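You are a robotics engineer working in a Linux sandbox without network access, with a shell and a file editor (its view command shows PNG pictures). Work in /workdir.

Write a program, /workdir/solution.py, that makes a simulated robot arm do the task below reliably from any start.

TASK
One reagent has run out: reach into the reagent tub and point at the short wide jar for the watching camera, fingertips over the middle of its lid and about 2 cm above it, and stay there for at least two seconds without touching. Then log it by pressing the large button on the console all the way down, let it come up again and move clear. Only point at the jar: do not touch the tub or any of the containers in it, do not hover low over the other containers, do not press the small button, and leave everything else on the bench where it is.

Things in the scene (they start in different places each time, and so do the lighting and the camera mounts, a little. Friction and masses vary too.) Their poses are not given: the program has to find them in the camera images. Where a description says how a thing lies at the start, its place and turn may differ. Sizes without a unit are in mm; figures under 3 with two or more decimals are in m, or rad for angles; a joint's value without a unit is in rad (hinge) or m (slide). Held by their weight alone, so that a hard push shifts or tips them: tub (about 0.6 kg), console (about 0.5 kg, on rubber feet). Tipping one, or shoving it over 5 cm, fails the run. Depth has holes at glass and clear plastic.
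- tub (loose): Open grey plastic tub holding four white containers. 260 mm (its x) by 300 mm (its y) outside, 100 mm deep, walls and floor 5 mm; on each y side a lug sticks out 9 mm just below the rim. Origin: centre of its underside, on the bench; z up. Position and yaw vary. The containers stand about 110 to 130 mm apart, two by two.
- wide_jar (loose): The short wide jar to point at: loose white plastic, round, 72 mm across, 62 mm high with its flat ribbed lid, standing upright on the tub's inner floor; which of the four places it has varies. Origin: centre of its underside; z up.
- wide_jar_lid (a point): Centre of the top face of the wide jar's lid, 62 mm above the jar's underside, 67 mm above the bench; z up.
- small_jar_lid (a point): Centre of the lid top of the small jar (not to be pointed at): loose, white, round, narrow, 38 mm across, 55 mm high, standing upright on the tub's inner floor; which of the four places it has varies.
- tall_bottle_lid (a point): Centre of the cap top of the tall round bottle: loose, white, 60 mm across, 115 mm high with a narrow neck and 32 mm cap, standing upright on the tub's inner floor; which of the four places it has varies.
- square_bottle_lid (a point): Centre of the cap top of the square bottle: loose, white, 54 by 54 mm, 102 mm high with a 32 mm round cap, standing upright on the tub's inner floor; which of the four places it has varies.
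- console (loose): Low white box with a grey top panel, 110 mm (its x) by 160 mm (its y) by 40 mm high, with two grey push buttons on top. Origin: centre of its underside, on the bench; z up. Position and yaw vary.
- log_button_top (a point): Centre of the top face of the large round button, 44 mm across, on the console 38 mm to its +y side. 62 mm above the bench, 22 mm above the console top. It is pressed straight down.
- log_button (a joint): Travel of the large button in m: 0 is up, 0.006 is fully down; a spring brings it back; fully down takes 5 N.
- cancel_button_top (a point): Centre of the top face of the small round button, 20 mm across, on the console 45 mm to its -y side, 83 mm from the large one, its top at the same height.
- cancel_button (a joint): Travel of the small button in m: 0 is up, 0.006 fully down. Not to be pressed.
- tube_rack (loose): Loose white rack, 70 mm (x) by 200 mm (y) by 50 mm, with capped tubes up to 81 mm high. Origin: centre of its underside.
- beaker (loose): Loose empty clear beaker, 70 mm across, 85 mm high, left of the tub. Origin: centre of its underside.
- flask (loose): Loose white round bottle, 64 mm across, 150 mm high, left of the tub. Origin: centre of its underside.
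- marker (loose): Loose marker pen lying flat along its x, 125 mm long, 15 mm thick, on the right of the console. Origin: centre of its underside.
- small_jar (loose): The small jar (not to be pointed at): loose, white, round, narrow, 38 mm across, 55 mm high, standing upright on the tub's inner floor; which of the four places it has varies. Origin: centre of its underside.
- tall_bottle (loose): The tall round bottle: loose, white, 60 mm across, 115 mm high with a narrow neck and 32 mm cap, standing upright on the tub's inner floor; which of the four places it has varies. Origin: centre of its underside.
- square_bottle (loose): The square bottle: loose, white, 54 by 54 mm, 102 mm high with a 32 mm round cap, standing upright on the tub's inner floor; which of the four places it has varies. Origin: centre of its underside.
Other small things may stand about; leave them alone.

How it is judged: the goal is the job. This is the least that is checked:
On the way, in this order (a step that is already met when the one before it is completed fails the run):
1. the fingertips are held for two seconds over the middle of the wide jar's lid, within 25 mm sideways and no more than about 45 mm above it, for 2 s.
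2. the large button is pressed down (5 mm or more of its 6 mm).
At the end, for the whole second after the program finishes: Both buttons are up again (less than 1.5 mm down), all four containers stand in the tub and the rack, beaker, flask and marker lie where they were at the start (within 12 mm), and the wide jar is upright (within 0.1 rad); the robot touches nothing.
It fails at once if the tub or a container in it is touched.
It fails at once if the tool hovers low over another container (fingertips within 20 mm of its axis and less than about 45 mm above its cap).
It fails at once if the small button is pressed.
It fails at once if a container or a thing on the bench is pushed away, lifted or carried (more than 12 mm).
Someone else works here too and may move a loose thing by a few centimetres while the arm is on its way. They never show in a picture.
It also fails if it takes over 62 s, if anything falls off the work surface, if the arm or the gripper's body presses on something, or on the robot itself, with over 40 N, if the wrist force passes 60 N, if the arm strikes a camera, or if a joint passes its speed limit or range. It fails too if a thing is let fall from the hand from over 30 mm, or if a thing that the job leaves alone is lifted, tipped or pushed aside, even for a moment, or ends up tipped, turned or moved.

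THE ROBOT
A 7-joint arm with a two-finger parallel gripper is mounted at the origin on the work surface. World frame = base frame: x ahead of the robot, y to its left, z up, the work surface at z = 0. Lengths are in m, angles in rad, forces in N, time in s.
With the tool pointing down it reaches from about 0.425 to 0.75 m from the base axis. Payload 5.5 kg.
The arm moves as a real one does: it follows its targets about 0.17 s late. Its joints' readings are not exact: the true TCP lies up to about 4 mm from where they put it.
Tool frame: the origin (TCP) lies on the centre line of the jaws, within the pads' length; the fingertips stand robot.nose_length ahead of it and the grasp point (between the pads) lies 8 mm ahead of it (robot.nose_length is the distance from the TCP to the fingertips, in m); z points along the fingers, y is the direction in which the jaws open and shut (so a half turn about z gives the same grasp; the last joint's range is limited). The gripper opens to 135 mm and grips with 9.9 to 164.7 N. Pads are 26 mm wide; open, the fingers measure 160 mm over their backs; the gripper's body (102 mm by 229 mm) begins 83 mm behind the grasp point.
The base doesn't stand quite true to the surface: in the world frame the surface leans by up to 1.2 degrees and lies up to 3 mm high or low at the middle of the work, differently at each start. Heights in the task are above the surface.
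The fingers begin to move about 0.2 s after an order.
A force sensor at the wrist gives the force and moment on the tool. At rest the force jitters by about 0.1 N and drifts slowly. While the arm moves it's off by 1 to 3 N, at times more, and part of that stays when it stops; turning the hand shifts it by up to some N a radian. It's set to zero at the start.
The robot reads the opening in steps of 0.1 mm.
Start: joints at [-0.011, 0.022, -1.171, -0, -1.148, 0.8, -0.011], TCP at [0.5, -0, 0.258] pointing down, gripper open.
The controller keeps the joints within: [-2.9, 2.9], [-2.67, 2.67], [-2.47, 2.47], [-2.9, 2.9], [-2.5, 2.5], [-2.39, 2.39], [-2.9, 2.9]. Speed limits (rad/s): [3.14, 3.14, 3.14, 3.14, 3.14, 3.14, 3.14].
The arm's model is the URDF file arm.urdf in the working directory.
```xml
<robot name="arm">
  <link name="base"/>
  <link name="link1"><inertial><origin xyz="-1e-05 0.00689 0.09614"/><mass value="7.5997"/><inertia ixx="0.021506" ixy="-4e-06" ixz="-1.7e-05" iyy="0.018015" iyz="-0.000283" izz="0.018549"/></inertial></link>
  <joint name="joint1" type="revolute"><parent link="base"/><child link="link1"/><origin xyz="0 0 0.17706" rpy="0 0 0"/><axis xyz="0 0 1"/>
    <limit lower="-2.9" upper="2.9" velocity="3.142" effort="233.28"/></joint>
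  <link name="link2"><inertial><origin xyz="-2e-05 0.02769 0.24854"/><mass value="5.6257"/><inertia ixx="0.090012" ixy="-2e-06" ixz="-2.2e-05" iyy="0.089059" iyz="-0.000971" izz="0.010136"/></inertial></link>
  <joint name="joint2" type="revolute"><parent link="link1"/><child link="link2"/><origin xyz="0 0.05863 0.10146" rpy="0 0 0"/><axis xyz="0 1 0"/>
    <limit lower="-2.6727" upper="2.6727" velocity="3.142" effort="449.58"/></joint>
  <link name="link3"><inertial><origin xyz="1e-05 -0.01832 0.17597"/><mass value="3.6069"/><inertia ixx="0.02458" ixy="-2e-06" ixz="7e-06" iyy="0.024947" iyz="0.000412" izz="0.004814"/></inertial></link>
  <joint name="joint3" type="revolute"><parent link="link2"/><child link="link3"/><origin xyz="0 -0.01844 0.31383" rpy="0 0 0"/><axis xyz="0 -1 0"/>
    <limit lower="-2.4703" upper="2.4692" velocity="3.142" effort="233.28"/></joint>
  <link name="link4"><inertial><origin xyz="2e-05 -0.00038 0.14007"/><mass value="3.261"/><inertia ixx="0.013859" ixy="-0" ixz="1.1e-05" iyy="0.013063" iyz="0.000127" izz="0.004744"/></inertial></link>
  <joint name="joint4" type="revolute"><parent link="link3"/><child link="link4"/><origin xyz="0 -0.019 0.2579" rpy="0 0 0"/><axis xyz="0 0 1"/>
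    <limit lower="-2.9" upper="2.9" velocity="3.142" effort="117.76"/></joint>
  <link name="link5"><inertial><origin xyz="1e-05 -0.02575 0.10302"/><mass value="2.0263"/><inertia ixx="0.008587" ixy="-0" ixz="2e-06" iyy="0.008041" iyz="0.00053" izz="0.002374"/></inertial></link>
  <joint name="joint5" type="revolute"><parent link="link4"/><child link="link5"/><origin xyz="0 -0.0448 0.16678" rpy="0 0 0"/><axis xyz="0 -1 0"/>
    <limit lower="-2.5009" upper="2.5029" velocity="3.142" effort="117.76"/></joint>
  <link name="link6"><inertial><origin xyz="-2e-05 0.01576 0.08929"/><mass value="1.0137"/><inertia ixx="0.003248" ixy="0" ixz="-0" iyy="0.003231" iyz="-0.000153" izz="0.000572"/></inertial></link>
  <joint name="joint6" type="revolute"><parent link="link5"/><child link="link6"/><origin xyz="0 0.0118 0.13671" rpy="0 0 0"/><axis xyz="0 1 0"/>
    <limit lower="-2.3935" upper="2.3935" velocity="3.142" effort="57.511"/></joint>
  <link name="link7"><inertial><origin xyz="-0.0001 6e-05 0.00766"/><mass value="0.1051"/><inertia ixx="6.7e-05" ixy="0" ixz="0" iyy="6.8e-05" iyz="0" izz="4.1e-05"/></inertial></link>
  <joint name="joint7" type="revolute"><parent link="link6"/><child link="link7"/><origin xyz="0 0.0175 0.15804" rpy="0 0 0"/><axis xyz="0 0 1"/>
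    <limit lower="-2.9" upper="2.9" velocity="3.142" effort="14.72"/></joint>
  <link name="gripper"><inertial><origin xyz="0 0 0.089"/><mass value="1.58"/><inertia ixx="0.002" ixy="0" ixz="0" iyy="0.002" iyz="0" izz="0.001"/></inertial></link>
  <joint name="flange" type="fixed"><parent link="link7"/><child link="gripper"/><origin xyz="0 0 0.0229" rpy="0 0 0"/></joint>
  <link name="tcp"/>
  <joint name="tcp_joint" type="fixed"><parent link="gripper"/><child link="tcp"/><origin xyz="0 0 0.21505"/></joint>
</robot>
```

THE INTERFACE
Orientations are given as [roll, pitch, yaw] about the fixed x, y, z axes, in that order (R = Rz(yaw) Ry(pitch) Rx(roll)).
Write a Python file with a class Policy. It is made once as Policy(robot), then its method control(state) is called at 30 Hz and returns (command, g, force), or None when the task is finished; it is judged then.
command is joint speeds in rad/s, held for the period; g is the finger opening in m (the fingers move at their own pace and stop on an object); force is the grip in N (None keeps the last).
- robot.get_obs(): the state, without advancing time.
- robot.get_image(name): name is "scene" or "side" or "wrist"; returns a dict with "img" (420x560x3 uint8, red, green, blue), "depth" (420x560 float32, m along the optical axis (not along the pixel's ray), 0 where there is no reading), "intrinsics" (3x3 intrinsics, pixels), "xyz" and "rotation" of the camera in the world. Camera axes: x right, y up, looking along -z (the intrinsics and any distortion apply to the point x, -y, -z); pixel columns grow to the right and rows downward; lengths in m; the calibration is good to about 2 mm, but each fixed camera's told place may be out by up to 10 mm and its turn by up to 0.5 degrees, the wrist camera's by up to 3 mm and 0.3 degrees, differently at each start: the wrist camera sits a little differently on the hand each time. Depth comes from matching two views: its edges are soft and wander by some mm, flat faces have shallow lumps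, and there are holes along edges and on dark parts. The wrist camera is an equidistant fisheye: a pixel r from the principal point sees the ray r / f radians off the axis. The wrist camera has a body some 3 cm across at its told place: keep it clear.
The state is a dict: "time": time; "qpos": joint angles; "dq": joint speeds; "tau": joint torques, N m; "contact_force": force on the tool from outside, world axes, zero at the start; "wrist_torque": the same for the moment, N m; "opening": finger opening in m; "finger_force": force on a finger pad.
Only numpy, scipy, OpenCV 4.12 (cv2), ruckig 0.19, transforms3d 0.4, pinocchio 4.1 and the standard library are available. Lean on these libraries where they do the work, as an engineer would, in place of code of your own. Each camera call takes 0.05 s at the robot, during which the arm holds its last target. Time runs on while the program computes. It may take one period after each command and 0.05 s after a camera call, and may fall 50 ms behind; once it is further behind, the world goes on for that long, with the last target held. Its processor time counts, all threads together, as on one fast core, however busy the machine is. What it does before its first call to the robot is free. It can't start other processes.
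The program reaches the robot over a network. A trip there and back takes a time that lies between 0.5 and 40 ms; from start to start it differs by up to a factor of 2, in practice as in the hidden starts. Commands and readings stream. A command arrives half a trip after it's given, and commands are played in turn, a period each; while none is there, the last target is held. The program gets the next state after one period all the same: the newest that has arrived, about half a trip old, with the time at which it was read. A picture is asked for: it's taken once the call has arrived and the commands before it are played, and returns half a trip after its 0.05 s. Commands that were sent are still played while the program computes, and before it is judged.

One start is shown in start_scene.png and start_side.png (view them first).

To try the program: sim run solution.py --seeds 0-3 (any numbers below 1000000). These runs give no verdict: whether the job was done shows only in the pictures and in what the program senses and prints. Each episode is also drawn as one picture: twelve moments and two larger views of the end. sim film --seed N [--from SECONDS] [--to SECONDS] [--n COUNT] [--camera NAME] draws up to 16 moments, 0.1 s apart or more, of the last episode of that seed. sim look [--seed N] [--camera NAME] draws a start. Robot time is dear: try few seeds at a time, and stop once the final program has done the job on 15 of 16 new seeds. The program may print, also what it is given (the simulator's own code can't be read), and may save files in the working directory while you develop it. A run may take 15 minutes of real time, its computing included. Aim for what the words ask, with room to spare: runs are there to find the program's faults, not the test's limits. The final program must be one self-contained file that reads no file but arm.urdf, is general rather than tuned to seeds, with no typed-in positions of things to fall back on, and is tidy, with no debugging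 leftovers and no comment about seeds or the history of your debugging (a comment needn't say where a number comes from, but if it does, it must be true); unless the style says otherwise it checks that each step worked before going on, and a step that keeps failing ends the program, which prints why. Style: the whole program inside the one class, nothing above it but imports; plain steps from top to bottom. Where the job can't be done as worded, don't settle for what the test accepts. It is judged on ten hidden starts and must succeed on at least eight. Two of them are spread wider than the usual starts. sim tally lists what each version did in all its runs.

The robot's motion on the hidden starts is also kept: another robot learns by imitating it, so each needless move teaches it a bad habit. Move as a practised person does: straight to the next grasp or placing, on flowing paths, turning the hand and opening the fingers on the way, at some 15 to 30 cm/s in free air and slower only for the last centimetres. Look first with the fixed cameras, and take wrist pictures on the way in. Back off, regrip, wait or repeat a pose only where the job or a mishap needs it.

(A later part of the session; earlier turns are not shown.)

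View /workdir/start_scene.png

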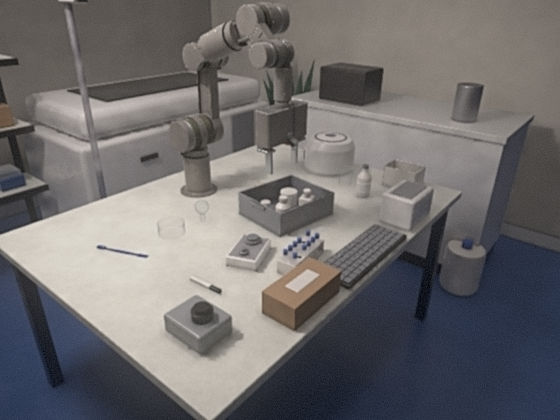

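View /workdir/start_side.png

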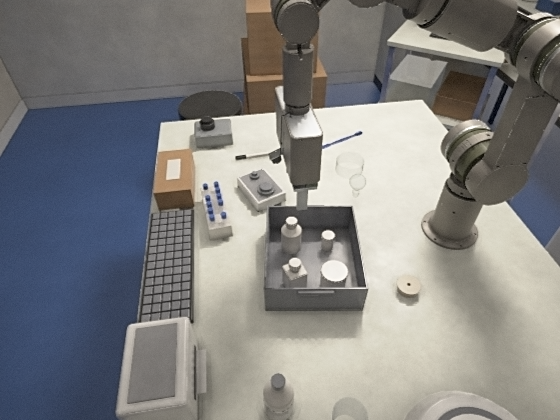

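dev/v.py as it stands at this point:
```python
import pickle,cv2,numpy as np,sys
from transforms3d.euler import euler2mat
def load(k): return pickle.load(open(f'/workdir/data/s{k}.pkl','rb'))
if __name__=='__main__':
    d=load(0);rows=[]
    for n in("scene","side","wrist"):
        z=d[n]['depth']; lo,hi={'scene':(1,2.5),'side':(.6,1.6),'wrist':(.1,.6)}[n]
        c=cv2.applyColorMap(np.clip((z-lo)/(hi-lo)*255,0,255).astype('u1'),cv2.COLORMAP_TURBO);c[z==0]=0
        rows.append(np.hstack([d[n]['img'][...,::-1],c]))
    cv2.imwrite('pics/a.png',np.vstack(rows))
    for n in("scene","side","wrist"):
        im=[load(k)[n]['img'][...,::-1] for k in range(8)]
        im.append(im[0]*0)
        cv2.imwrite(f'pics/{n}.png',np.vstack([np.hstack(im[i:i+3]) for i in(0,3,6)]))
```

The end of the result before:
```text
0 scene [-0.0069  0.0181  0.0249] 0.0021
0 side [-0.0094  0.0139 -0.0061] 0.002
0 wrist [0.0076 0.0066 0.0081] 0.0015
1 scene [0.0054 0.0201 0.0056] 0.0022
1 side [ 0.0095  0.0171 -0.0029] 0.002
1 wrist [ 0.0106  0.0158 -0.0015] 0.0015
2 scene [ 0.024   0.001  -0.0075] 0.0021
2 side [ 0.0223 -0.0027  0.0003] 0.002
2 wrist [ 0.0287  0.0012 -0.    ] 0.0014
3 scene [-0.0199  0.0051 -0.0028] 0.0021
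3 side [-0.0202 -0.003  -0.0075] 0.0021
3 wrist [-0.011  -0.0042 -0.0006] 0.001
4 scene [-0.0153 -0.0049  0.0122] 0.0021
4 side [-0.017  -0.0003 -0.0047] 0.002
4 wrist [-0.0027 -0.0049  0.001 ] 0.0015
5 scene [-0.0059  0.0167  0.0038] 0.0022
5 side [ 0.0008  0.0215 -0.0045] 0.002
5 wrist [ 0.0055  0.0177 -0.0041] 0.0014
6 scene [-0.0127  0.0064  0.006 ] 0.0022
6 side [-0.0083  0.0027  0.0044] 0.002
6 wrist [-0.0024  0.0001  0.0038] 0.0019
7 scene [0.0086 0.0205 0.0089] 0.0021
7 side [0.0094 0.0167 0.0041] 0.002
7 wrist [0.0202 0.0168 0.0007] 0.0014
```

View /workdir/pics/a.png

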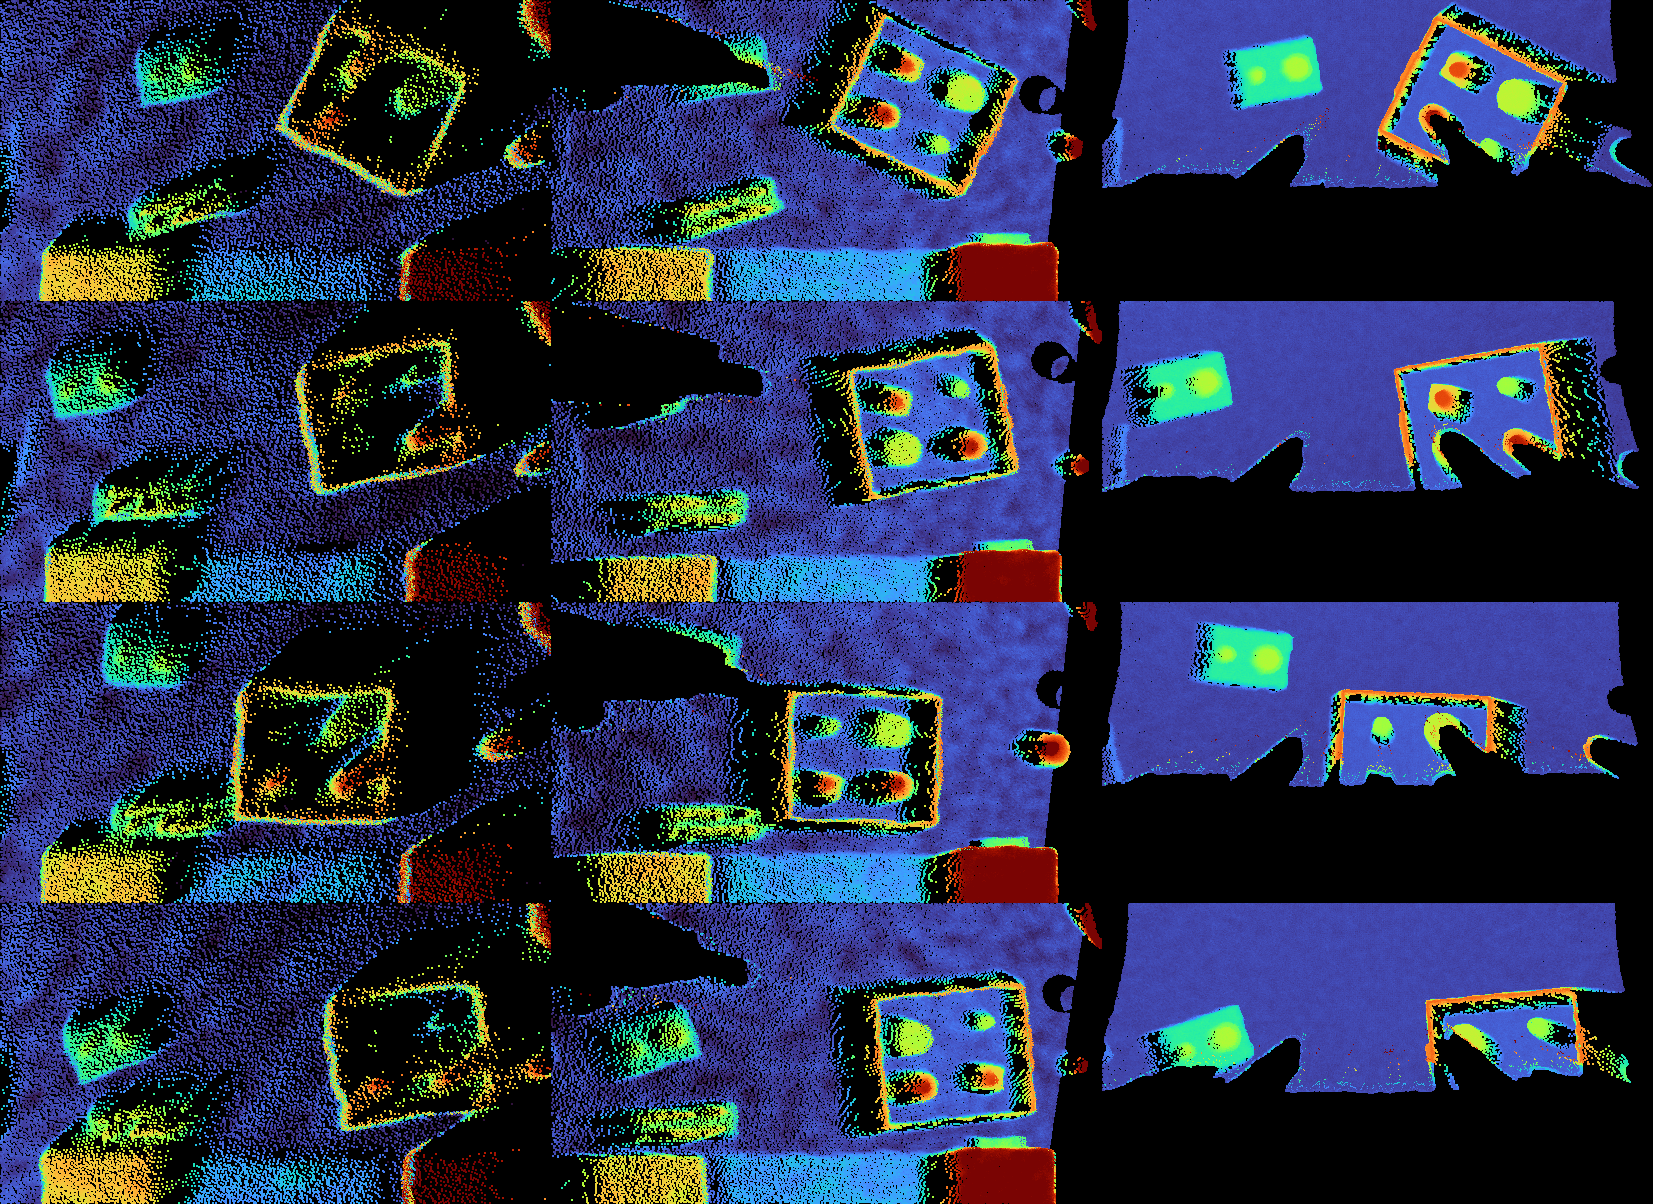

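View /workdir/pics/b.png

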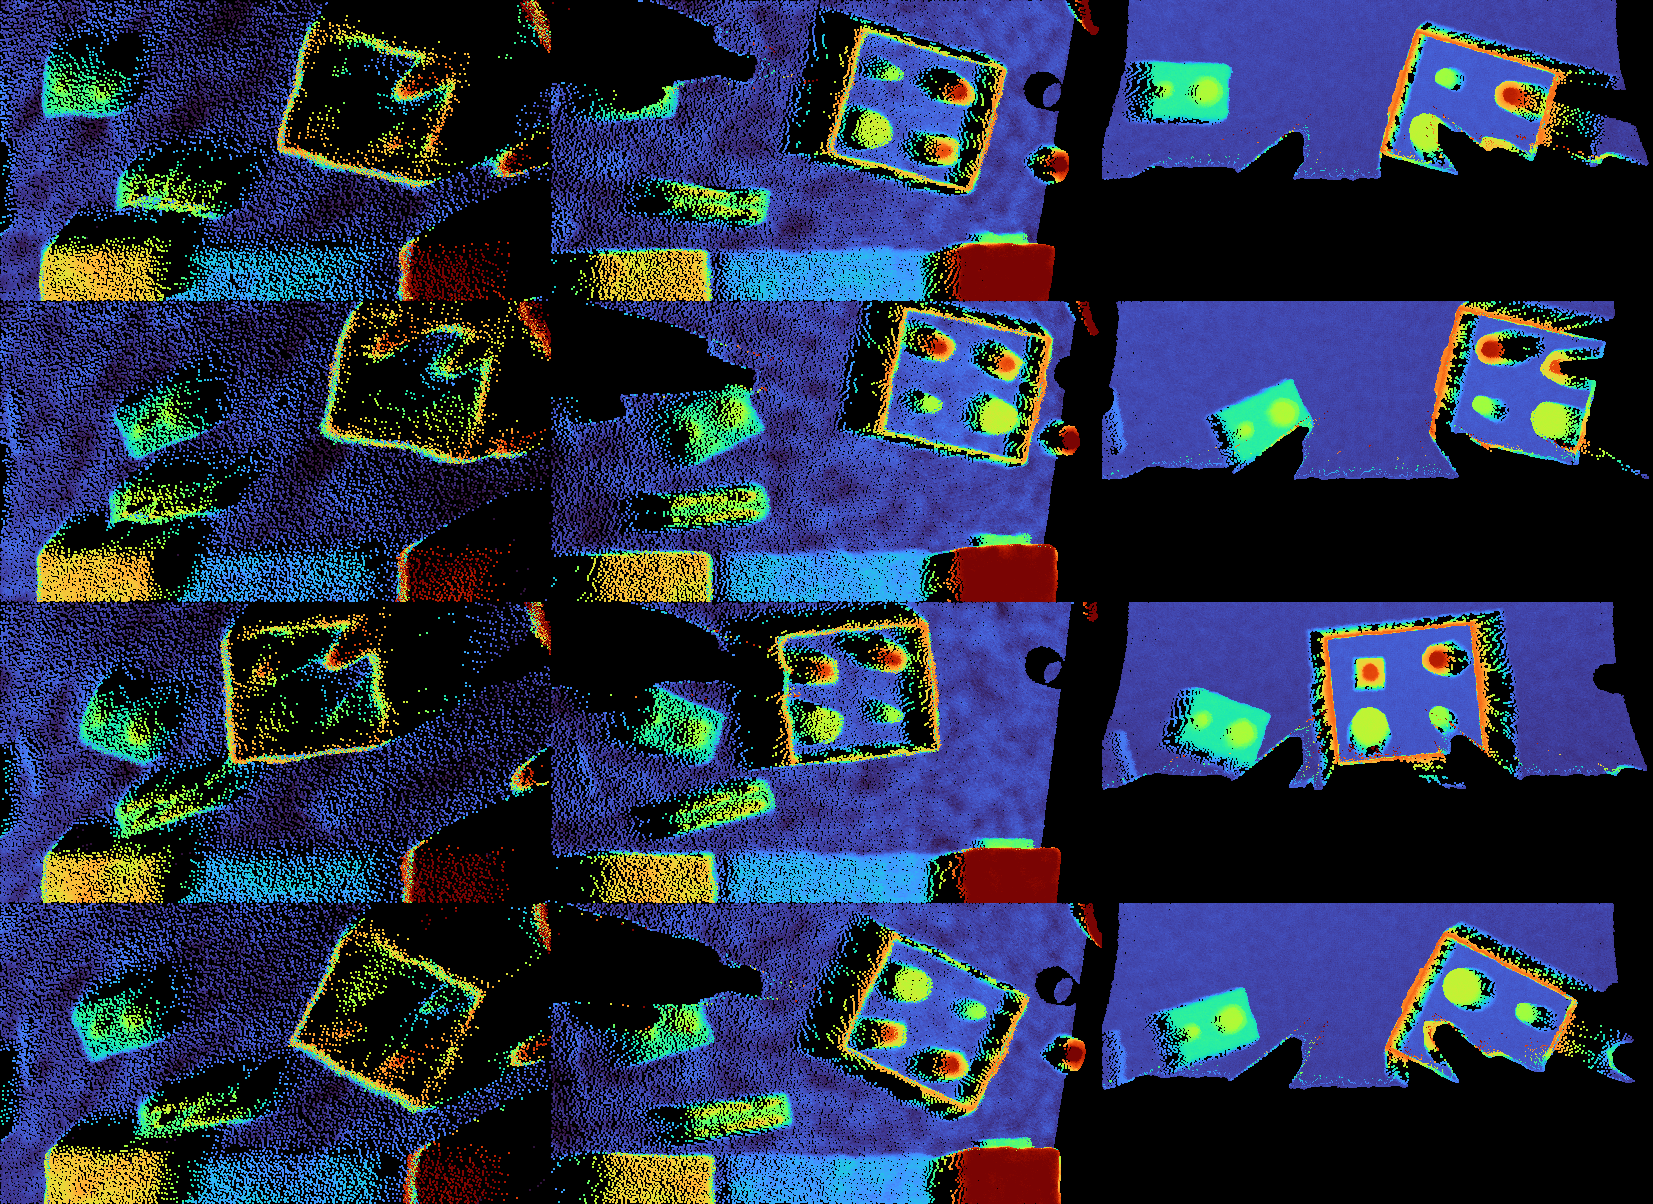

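```bash
cd /workdir; cat > solution.py <<'E'
import cv2
import numpy as np
import pinocchio as pin
from ruckig import ControlInterface, InputParameter, OutputParameter, Ruckig
from transforms3d.euler import euler2mat


class Policy:
    """Point at the wide jar in the tub, then press the console's large button.

    The steps are generators that yield one joint-speed command per control period.
    Lengths are in m; positions of the hand are those of its fingertips.
    """

    class Failure(Exception):
        """A step could not be done; the message says why."""

    DT = 1 / 30
    TRIES = 3

    LID_HEIGHT, LID_RADIUS = 0.067, 0.036
    BUTTON_HEIGHT, BUTTON_RADIUS, BUTTON_TRAVEL = 0.062, 0.022, 0.006

    POINT_GAP = 0.020           # fingertips above the lid
    POINT_TIME = 2.4
    POINT_TOLERANCE = 0.006
    PRESS_GAP = 0.008           # the slow stroke starts this far above the button
    PRESS_FORCE = 9.0           # well above the 5 N that take the button fully down
    CLEAR_GAP = 0.080           # fingertips above the button at the end
    RIM_CLEARANCE = 0.125       # no sideways travel below this height
    TRAVEL_HEIGHT = 0.200       # 80 mm above the tallest cap
    SPEED, BRAKING = 0.26, 0.55

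    def __init__(self, robot):
        cv2.setNumThreads(1)
        self.robot = robot
        self.model = pin.buildModelFromUrdf("arm.urdf")
        self.data = self.model.createData()
        tcp = self.model.frames[self.model.getFrameId("tcp")]
        nose = pin.SE3(np.eye(3), np.array([0, 0, robot.nose_length]))
        self.tip_frame = self.model.addFrame(
            pin.Frame("tip", tcp.parentJoint, tcp.placement * nose, pin.FrameType.OP_FRAME))
        self.data = self.model.createData()

        self.smoother = Ruckig(3, self.DT)
        self.motion, self.next_motion = InputParameter(3), OutputParameter(3)
        self.motion.control_interface = ControlInterface.Velocity
        self.motion.max_acceleration = [0.9] * 3
        self.motion.max_jerk = [7.0] * 3

        self.steps = self.job()

    def control(self, state):
        self.state = state
        try:
            speeds = next(self.steps, None)
        except self.Failure as reason:
            print(f"Stopped: {reason}")
            return None
        return None if speeds is None else (speeds, 0.0, 20.0)  # shut fingers make the pointer

    # ---------------------------------------------------------------- the job

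    def job(self):
        self.take_control()
        self.survey()
        yield from self.point_at_jar()
        yield from self.press_button()
        print("Pointed at the wide jar and logged it.")

    def take_control(self):
        self.q = np.array(self.state["qpos"])
        self.posture = self.q.copy()
        pose = self.tip_pose(self.q)
        self.hand_rotation = pose.rotation
        self.motion.current_position = pose.translation

    def survey(self):
        """Find the lid with the side camera and the button with the scene camera."""
        self.lid = self.insist(self.survey_lid, "the wide jar was not found in the tub")
        self.button = self.insist(self.survey_button, "the console was not found")

    def point_at_jar(self):
        for _ in range(self.TRIES):
            yield from self.fly_to(self.lid, self.POINT_GAP, self.sight_lid)
            if (yield from self.hold_over_lid()):
                return
        raise self.Failure("the fingertips could not be held over the wide jar's lid")

    def hold_over_lid(self):
        """Stay still and watch the lid. True if the fingertips were over it the whole time."""
        yield from self.wait(0.3)
        start = self.state["time"]
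        while self.state["time"] - start < self.POINT_TIME:
            seen = self.lid.copy()
            if not self.sight_lid():
                return False
            if np.linalg.norm(self.tip() - self.lid - [0, 0, self.POINT_GAP]) > self.POINT_TOLERANCE:
                return False
            yield from self.wait(0.2)
        return True

    def press_button(self):
        yield from self.rise_to(self.TRAVEL_HEIGHT, until=self.RIM_CLEARANCE)
        for _ in range(self.TRIES):
            yield from self.fly_to(self.button, self.PRESS_GAP, self.sight_button, end_speed=0.02)
            pressed = yield from self.push_down()
            yield from self.rise_to(self.button[2] + self.CLEAR_GAP)
            yield from self.wait(0.2)
            if pressed:
                break
        else:
            raise self.Failure("the large button could not be pressed all the way down")
        self.insist(self.sight_button, "the large button was not seen to come up again")

    def push_down(self):
        """Press until the button meets its stop. True if that was at the right depth."""
        rest = self.state["contact_force"][2]
        force = 0.0
        while force < self.PRESS_FORCE:
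            if self.aim()[2] < self.button[2] - self.BUTTON_TRAVEL - 0.012:
                return False
            yield self.drive([0, 0, -np.interp(force, [1.0, 4.0], [0.015, 0.005])])
            force = self.state["contact_force"][2] - rest
        yield from self.wait(0.2)
        return True

    def insist(self, attempt, complaint):
        for _ in range(self.TRIES):
            result = attempt()
            if result is not None and result is not False:
                return result
        raise self.Failure(complaint)

    # ---------------------------------------------------------------- motion

    def fly_to(self, target, gap, sight, end_speed=0.0):
        """Curve down onto a point `gap` above `target`, which `sight` updates on the way in."""
        ceiling = max(self.aim()[2], self.TRAVEL_HEIGHT)
        looks = [0.17, 0.09, 0.03]
        while True:
            error = target + [0, 0, gap] - self.aim()
            sideways = np.linalg.norm(error[:2])
            if looks and np.linalg.norm(error) < looks[0]:
                looks.pop(0)
                sight()
                continue
            if sideways < 0.001 and (abs(error[2]) < 0.001 or (end_speed and error[2] > 0)):
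                return
            error[2] = min(error[2] + 1.5 * max(sideways - 0.008, 0), ceiling - self.aim()[2])
            velocity = np.r_[self.approach(error[:2]), self.approach(error[2:])]
            if sideways < 0.001:
                velocity[2] = min(velocity[2], -end_speed) if end_speed else velocity[2]
            yield self.drive(velocity)

    def rise_to(self, height, until=None):
        while self.aim()[2] < (height - 0.001 if until is None else until):
            yield self.drive(self.approach([0, 0, height - self.aim()[2]]))

    def wait(self, seconds):
        for _ in range(round(seconds / self.DT)):
            yield self.drive(np.zeros(3))

    def approach(self, error):
        """Velocity that closes `error` at full speed, braking in time and easing in."""
        distance = max(np.linalg.norm(error), 1e-9)
        ease = self.BRAKING / 9.0
        speed = np.sqrt(2 * self.BRAKING * distance + ease ** 2) - ease
        return np.asarray(error) * min(speed, self.SPEED) / distance

    def drive(self, velocity):
        """Joint speeds for one period of smooth motion at `velocity`, the hand pointing down."""
        velocity = np.asarray(velocity, float)
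        self.motion.target_velocity = velocity / max(1.0, np.linalg.norm(velocity) / self.SPEED)
        self.smoother.update(self.motion, self.next_motion)
        self.next_motion.pass_to_input(self.motion)

        pose = self.tip_pose(self.q)
        twist = np.r_[self.aim() - pose.translation, pin.log3(self.hand_rotation @ pose.rotation.T)]
        jacobian = pin.computeFrameJacobian(
            self.model, self.data, self.q, self.tip_frame, pin.LOCAL_WORLD_ALIGNED)
        step = jacobian.T @ np.linalg.solve(jacobian @ jacobian.T + 1e-4 * np.eye(6), twist)
        speeds = step / self.DT
        speeds /= max(1.0, np.max(np.abs(speeds)) / 2.0)
        self.q = self.q + speeds * self.DT
        return speeds

    def tip_pose(self, q):
        pin.framesForwardKinematics(self.model, self.data, np.asarray(q))
        return self.data.oMf[self.tip_frame].copy()

    def tip(self):
        """Where the fingertips are."""
        return self.tip_pose(self.state["qpos"]).translation

    def aim(self):
        """Where the fingertips have been told to be."""
        return np.array(self.motion.current_position)

    # ---------------------------------------------------------------- vision

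    def survey_lid(self):
        points = self.look("side")
        tub = self.match(points, self.tub_shape, (0.55, 0), 0.55, 0.008, np.arange(0, 180, 5))
        if tub[2] < 0.2:
            return None
        lid = self.match(points, self.lid_shape, tub[0], 0.11, 0.004)
        self.dbg = tub, lid
        return np.r_[lid[0], self.LID_HEIGHT] if lid[2] > 0.3 else None

    def survey_button(self):
        points = self.look("scene")
        button = self.match(points, self.console_shape, (0.55, 0), 0.55, 0.008, np.arange(0, 360, 12))
        self.dbg = button
        return np.r_[button[0], self.BUTTON_HEIGHT] if button[2] > 0.2 else None

    def sight_lid(self):
        return self.sight(self.lid, self.lid_shape, self.LID_HEIGHT, self.LID_RADIUS, 0.08)

    def sight_button(self):
        return self.sight(self.button, self.button_shape, self.BUTTON_HEIGHT, self.BUTTON_RADIUS, 0.12)

    def sight(self, target, shape, height, radius, reach):
        """Update `target`, the centre of a round top face, from a wrist picture, if it shows."""
        points = self.look("wrist")
        points = points[points[:, 3] < height + 0.012]
        centre, _, score = self.match(points, shape, target[:2], reach, 0.002)
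        self.dbg = centre, score
        if score < 0.45:
            return False
        face = points[np.hypot(*(points[:, :2] - centre).T) < 0.7 * radius]
        target[:] = *centre, np.median(face[:, 2])
        return True

    def look(self, camera):
        """Points near the bench as rows of world x, y, z and height above the bench."""
        picture = self.robot.get_image(camera)
        depth, lens = picture["depth"], picture["intrinsics"].astype(np.float32)
        rows, columns = np.nonzero(depth > 0.15)
        x = (columns.astype(np.float32) - lens[0, 2]) / lens[0, 0]
        y = (rows.astype(np.float32) - lens[1, 2]) / lens[1, 1]
        if camera == "wrist":
            angle = np.hypot(x, y) + 1e-6
            stretch = np.tan(angle) / angle
            x, y = x * stretch, y * stretch
        rays = np.stack([x, -y, -np.ones_like(x)])
        rotation = euler2mat(*picture["rotation"]).astype(np.float32)
        x, y, z = rotation @ (rays * depth[rows, columns]) + np.float32(picture["xyz"])[:, None]
        near = (np.abs(x - 0.55) < 0.45) & (np.abs(y) < 0.7) & (z > -0.06) & (z < 0.17)
        x, y, z = x[near], y[near], z[near]

        # The bench is the plane through the bulk of the low points.
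        basis = np.c_[x[::23], y[::23], np.ones_like(x[::23])]
        sample = z[::23]
        plane = np.array([0, 0, np.median(sample[sample < 0.04])])
        for band in (0.02, 0.012, 0.008, 0.005, 0.004):
            flat = np.abs(basis @ plane - sample) < band
            plane = np.linalg.lstsq(basis[flat], sample[flat], rcond=None)[0]
        self.plane = plane
        return np.c_[x, y, z, z - (plane[0] * x + plane[1] * y + plane[2])]

    def match(self, points, shape, around, reach, cell, yaws=(0,)):
        """Best place, yaw and score (-1 to 1) of `shape` within `reach` of `around`.

        A shape is a list of (area, lowest height, highest height). Each cell of the height map
        votes for or against the area it lies in; cells the camera did not see abstain.
        """
        extent = shape(0.0, 0.0)[0]
        margin, half = round(extent / cell), round((reach + extent) / cell)
        index = np.rint((points[:, :2] - around) / cell).astype(int) + half
        inside = (index[:, 0] >= 0) & (index[:, 0] <= 2 * half) & (index[:, 1] >= 0) & (index[:, 1] <= 2 * half)
        heights = np.full((2 * half + 1) ** 2, -1.0, np.float32)
        np.maximum.at(heights, index[inside] @ [2 * half + 1, 1], points[inside, 3].astype(np.float32))
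        heights = heights.reshape(2 * half + 1, -1)
        self.hm = heights

        x, y = np.mgrid[-margin:margin + 1, -margin:margin + 1] * cell
        votes = [np.float32(np.where((heights > low) & (heights < high), 1, -1) * (heights > -1))
                 for _, low, high in shape(x, y)[1]]
        best = (None, None, -np.inf)
        for yaw in np.radians(yaws):
            c, s = np.cos(yaw), np.sin(yaw)
            areas = shape(c * x + s * y, c * y - s * x)[1]
            scores = sum(cv2.matchTemplate(vote, np.float32(area / area.sum()), cv2.TM_CCORR)
                         for vote, (area, _, _) in zip(votes, areas)) / len(areas)
            peak = np.unravel_index(np.argmax(scores), scores.shape)
            if scores[peak] > best[2]:
                best = (around + (np.array(peak) + margin - half) * cell, yaw, scores[peak])
        return best

    def tub_shape(self, x, y):
        edge = np.maximum(np.abs(x) - 0.130, np.abs(y) - 0.150)
        return 0.21, [((edge > -0.010) & (edge < 0.004), 0.06, 0.115),
                      ((edge > -0.040) & (edge < -0.020), -0.02, 0.04)]

    def lid_shape(self, x, y):
        edge = np.hypot(x, y) - self.LID_RADIUS
        return 0.05, [(edge < 0, self.LID_HEIGHT - 0.010, self.LID_HEIGHT + 0.012),
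                      ((edge > 0) & (edge < 0.014), -0.02, self.LID_HEIGHT - 0.010)]

    def console_shape(self, x, y):
        edge = np.maximum(np.abs(x) - 0.055, np.abs(y + 0.038) - 0.080)
        return 0.16, [(edge < -0.005, 0.025, 0.07),
                      (np.hypot(x, y) < self.BUTTON_RADIUS, 0.045, 0.07),
                      ((edge > 0.008) & (edge < 0.024), -0.02, 0.025)]

    def button_shape(self, x, y):
        edge = np.hypot(x, y) - self.BUTTON_RADIUS
        return 0.04, [(edge < 0, self.BUTTON_HEIGHT - 0.007, self.BUTTON_HEIGHT + 0.010),
                      ((edge > 0) & (edge < 0.016), 0.03, self.BUTTON_HEIGHT - 0.007)]
E
cat > dev/off.py <<'E'
import sys,time;sys.path.insert(0,'.')
from v import *
from solution import Policy
class R:
    nose_length=.019
    def get_image(s,n): return s.d[n]
np.set_printoptions(precision=3,suppress=True,linewidth=200)
r=R();p=Policy(r)
for k in range(8):
    r.d=load(k);t=time.process_time();p.lid=p.survey_lid();t1=time.process_time();print(k,p.dbg,round(t1-t,3))
    p.button=p.survey_button();t2=time.process_time();print('  ',p.dbg,round(t2-t1,3))
    p.sight_lid();t3=time.process_time();print('   wl',p.dbg,p.lid,round(t3-t2,3))
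    p.sight_button();print('   wb',p.dbg,p.button,round(time.process_time()-t3,3))
for lid,b in [((.36,.1),(.4,-.3)),((.72,.35),(.68,-.4)),((.38,.42),(.36,-.1)),((.75,.05),(.5,-.2))]:
    p=Policy(r);p.state=r.d['state'];p.take_control();Q=[];X=[]
    def g():
        yield from p.fly_to(np.r_[lid,.067],.02,lambda:1);yield from p.wait(.3)
        yield from p.rise_to(.2,.125);yield from p.fly_to(np.r_[b,.062],.008,lambda:1,.02)
    for s in g(): Q.append(np.r_[p.q,s]);X.append(p.aim());e=np.linalg.norm(p.tip_pose(p.q).translation-p.aim());assert e<.002,e
    Q=np.array(Q);print(lid,len(Q)/30,Q.min(0)[:7],Q.max(0)[:7],abs(Q[:,7:]).max(0))
X=np.array(X);print(np.c_[X[1:],np.linalg.norm(np.diff(X,axis=0),axis=1)*30][::3])
E
OMP_NUM_THREADS=1 python3 dev/off.py
```

```text
0 ((array([0.502, 0.192]), np.float64(2.705260340591211), np.float32(0.50354403)), (array([0.486, 0.28 ]), np.float64(0.0), np.float32(0.6868473))) 0.071
   (array([ 0.438, -0.16 ]), np.float64(0.20943951023931956), np.float32(0.79516095)) 0.047
   wl (array([0.494, 0.276]), np.float32(0.74111974)) [0.494 0.276 0.074] 0.02
   wb (array([ 0.436, -0.16 ]), np.float32(0.9090515)) [ 0.436 -0.16   0.068] 0.022
1 ((array([0.542, 0.2  ]), np.float64(0.17453292519943295), np.float32(0.7448874)), (array([0.598, 0.156]), np.float64(0.0), np.float32(0.72296673))) 0.05
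   (array([ 0.462, -0.344]), np.float64(0.20943951023931956), np.float32(0.84390455)) 0.047
   wl (array([0.594, 0.144]), np.float32(0.35761577)) [0.598 0.156 0.067] 0.018
   wb (array([ 0.462, -0.342]), np.float32(0.6888699)) [ 0.462 -0.342  0.055] 0.022
2 ((array([0.614, 0.072]), np.float64(0.0), np.float32(0.64977986)), (array([0.558, 0.132]), np.float64(0.0), np.float32(0.6663403))) 0.043
   (array([ 0.422, -0.232]), np.float64(6.073745796940266), np.float32(0.78767425)) 0.045
   wl (array([0.556, 0.128]), np.float32(0.57156205)) [0.556 0.128 0.066] 0.02
   wb (array([ 0.414, -0.218]), np.float32(0.84484804)) [ 0.414 -0.218  0.058] 0.019
3 ((array([0.606, 0.248]), np.float64(0.08726646259971647), np.float32(0.6844891)), (array([0.57 , 0.176]), np.float64(0.0), np.float32(0.78180206))) 0.049
   (array([ 0.574, -0.304]), np.float64(0.20943951023931956), np.float32(0.8281601)) 0.047
   wl (array([0.574, 0.18 ]), np.float32(0.38157773)) [0.57  0.176 0.067] 0.023
   wb (array([ 0.568, -0.302]), np.float32(0.74106646)) [ 0.568 -0.302  0.062] 0.028
4 ((array([0.518, 0.176]), np.float64(2.8797932657906435), np.float32(0.66299844)), (array([0.562, 0.096]), np.float64(0.0), np.float32(0.7074046))) 0.062
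   (array([ 0.47 , -0.424]), np.float64(2.9321531433504737), np.float32(0.8104877)) 0.062
   wl (array([0.562, 0.1  ]), np.float32(0.71922445)) [0.562 0.1   0.066] 0.024
   wb (array([ 0.482, -0.34 ]), np.float32(0.6995723)) [ 0.482 -0.34   0.065] 0.021
5 ((array([0.462, 0.272]), np.float64(2.9670597283903604), np.float32(0.6410086)), (array([0.53, 0.34]), np.float64(0.0), np.float32(0.70381516))) 0.06
   (array([ 0.526, -0.208]), np.float64(0.4188790204786391), np.float32(0.8178212)) 0.067
   wl (array([0.538, 0.342]), np.float32(0.6421084)) [0.538 0.342 0.068] 0.026
   wb (array([ 0.524, -0.188]), np.float32(0.83013844)) [ 0.524 -0.188  0.055] 0.028
6 ((array([0.478, 0.064]), np.float64(0.08726646259971647), np.float32(0.4868005)), (array([ 0.546, -0.004]), np.float64(0.0), np.float32(0.6037148))) 0.06
   (array([ 0.566, -0.272]), np.float64(5.8643062867009474), np.float32(0.805531)) 0.065
   wl (array([ 0.546, -0.014]), np.float32(0.8058393)) [ 0.546 -0.014  0.069] 0.027
   wb (array([ 0.562, -0.27 ]), np.float32(0.77521455)) [ 0.562 -0.27   0.065] 0.025
7 ((array([0.534, 0.208]), np.float64(2.705260340591211), np.float32(0.6192464)), (array([0.466, 0.176]), np.float64(0.0), np.float32(0.72838855))) 0.067
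   (array([ 0.534, -0.288]), np.float64(0.20943951023931956), np.float32(0.8288348)) 0.068
   wl (array([0.466, 0.168]), np.float32(0.7707504)) [0.466 0.168 0.068] 0.026
   wb (array([ 0.532, -0.292]), np.float32(0.7431111)) [ 0.532 -0.292  0.058] 0.03
(0.36, 0.1) 4.7 [-0.656 -0.347 -1.79  -0.001 -1.322  0.438 -0.656] [ 0.257  0.027 -1.172  0.    -1.085  0.8    0.257] [0.701 0.545 0.712 0.001 0.276 0.453 0.702]
(0.72, 0.35) 6.966666666666667 [-0.539  0.023 -1.171 -0.001 -1.148  0.8   -0.54 ] [ 0.445  1.018 -0.157  0.001 -0.474  1.499  0.446] [0.401 0.869 1.009 0.001 0.74  0.855 0.401]
(0.38, 0.42) 6.166666666666667 [-0.288 -0.36  -1.822 -0.    -1.328  0.412 -0.288] [ 0.825  0.203 -1.093  0.001 -1.016  0.833  0.825] [0.714 0.5   0.502 0.001 0.243 0.427 0.714]
(0.75, 0.05) 4.833333333333333 [-0.392  0.023 -1.408 -0.    -1.148  0.56  -0.392] [ 0.059  0.773 -0.488  0.    -0.711  1.189  0.059] [0.39  0.841 0.948 0.001 0.541 0.639 0.39 ]
[[ 0.5    0.     0.238  0.01 ]
 [ 0.505  0.002  0.238  0.079]
 [ 0.519  0.004  0.238  0.17 ]
 [ 0.541  0.008  0.238  0.245]
 [ 0.566  0.013  0.238  0.26 ]
 [ 0.592  0.018  0.238  0.26 ]
 [ 0.617  0.023  0.238  0.26 ]
 [ 0.643  0.029  0.238  0.26 ]
 [ 0.668  0.034  0.238  0.257]
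 [ 0.692  0.038  0.233  0.25 ]
 [ 0.713  0.043  0.219  0.256]
 [ 0.728  0.046  0.199  0.255]
 [ 0.738  0.048  0.175  0.258]
 [ 0.745  0.049  0.151  0.244]
 [ 0.749  0.05   0.13   0.201]
 [ 0.75   0.05   0.113  0.153]
 [ 0.751  0.05   0.101  0.107]
 [ 0.75   0.05   0.093  0.065]
 [ 0.75   0.05   0.089  0.029]
 [ 0.75   0.05   0.087  0.007]
 [ 0.75   0.05   0.087  0.   ]
 [ 0.75   0.05   0.087  0.   ]
 [ 0.75   0.05   0.087  0.001]
 [ 0.75   0.05   0.09   0.048]
 [ 0.75   0.05   0.101  0.137]
 [ 0.75   0.05   0.12   0.224]
 [ 0.75   0.05   0.146  0.26 ]
 [ 0.745  0.045  0.17   0.247]
 [ 0.733  0.033  0.187  0.233]
 [ 0.718  0.018  0.196  0.245]
 [ 0.7    0.     0.199  0.256]
 [ 0.682 -0.018  0.2    0.26 ]
 [ 0.663 -0.037  0.2    0.26 ]
 [ 0.645 -0.055  0.2    0.26 ]
 [ 0.627 -0.073  0.2    0.26 ]
 [ 0.608 -0.092  0.2    0.26 ]
 [ 0.59  -0.11   0.2    0.26 ]
 [ 0.571 -0.129  0.2    0.26 ]
 [ 0.553 -0.147  0.2    0.259]
 [ 0.536 -0.164  0.195  0.252]
 [ 0.521 -0.179  0.181  0.257]
 [ 0.51  -0.19   0.16   0.256]
 [ 0.504 -0.196  0.136  0.248]
 [ 0.501 -0.199  0.114  0.206]
 [ 0.5   -0.2    0.097  0.157]
 [ 0.5   -0.2    0.085  0.111]
 [ 0.5   -0.2    0.076  0.069]
 [ 0.5   -0.2    0.072  0.032]]
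```

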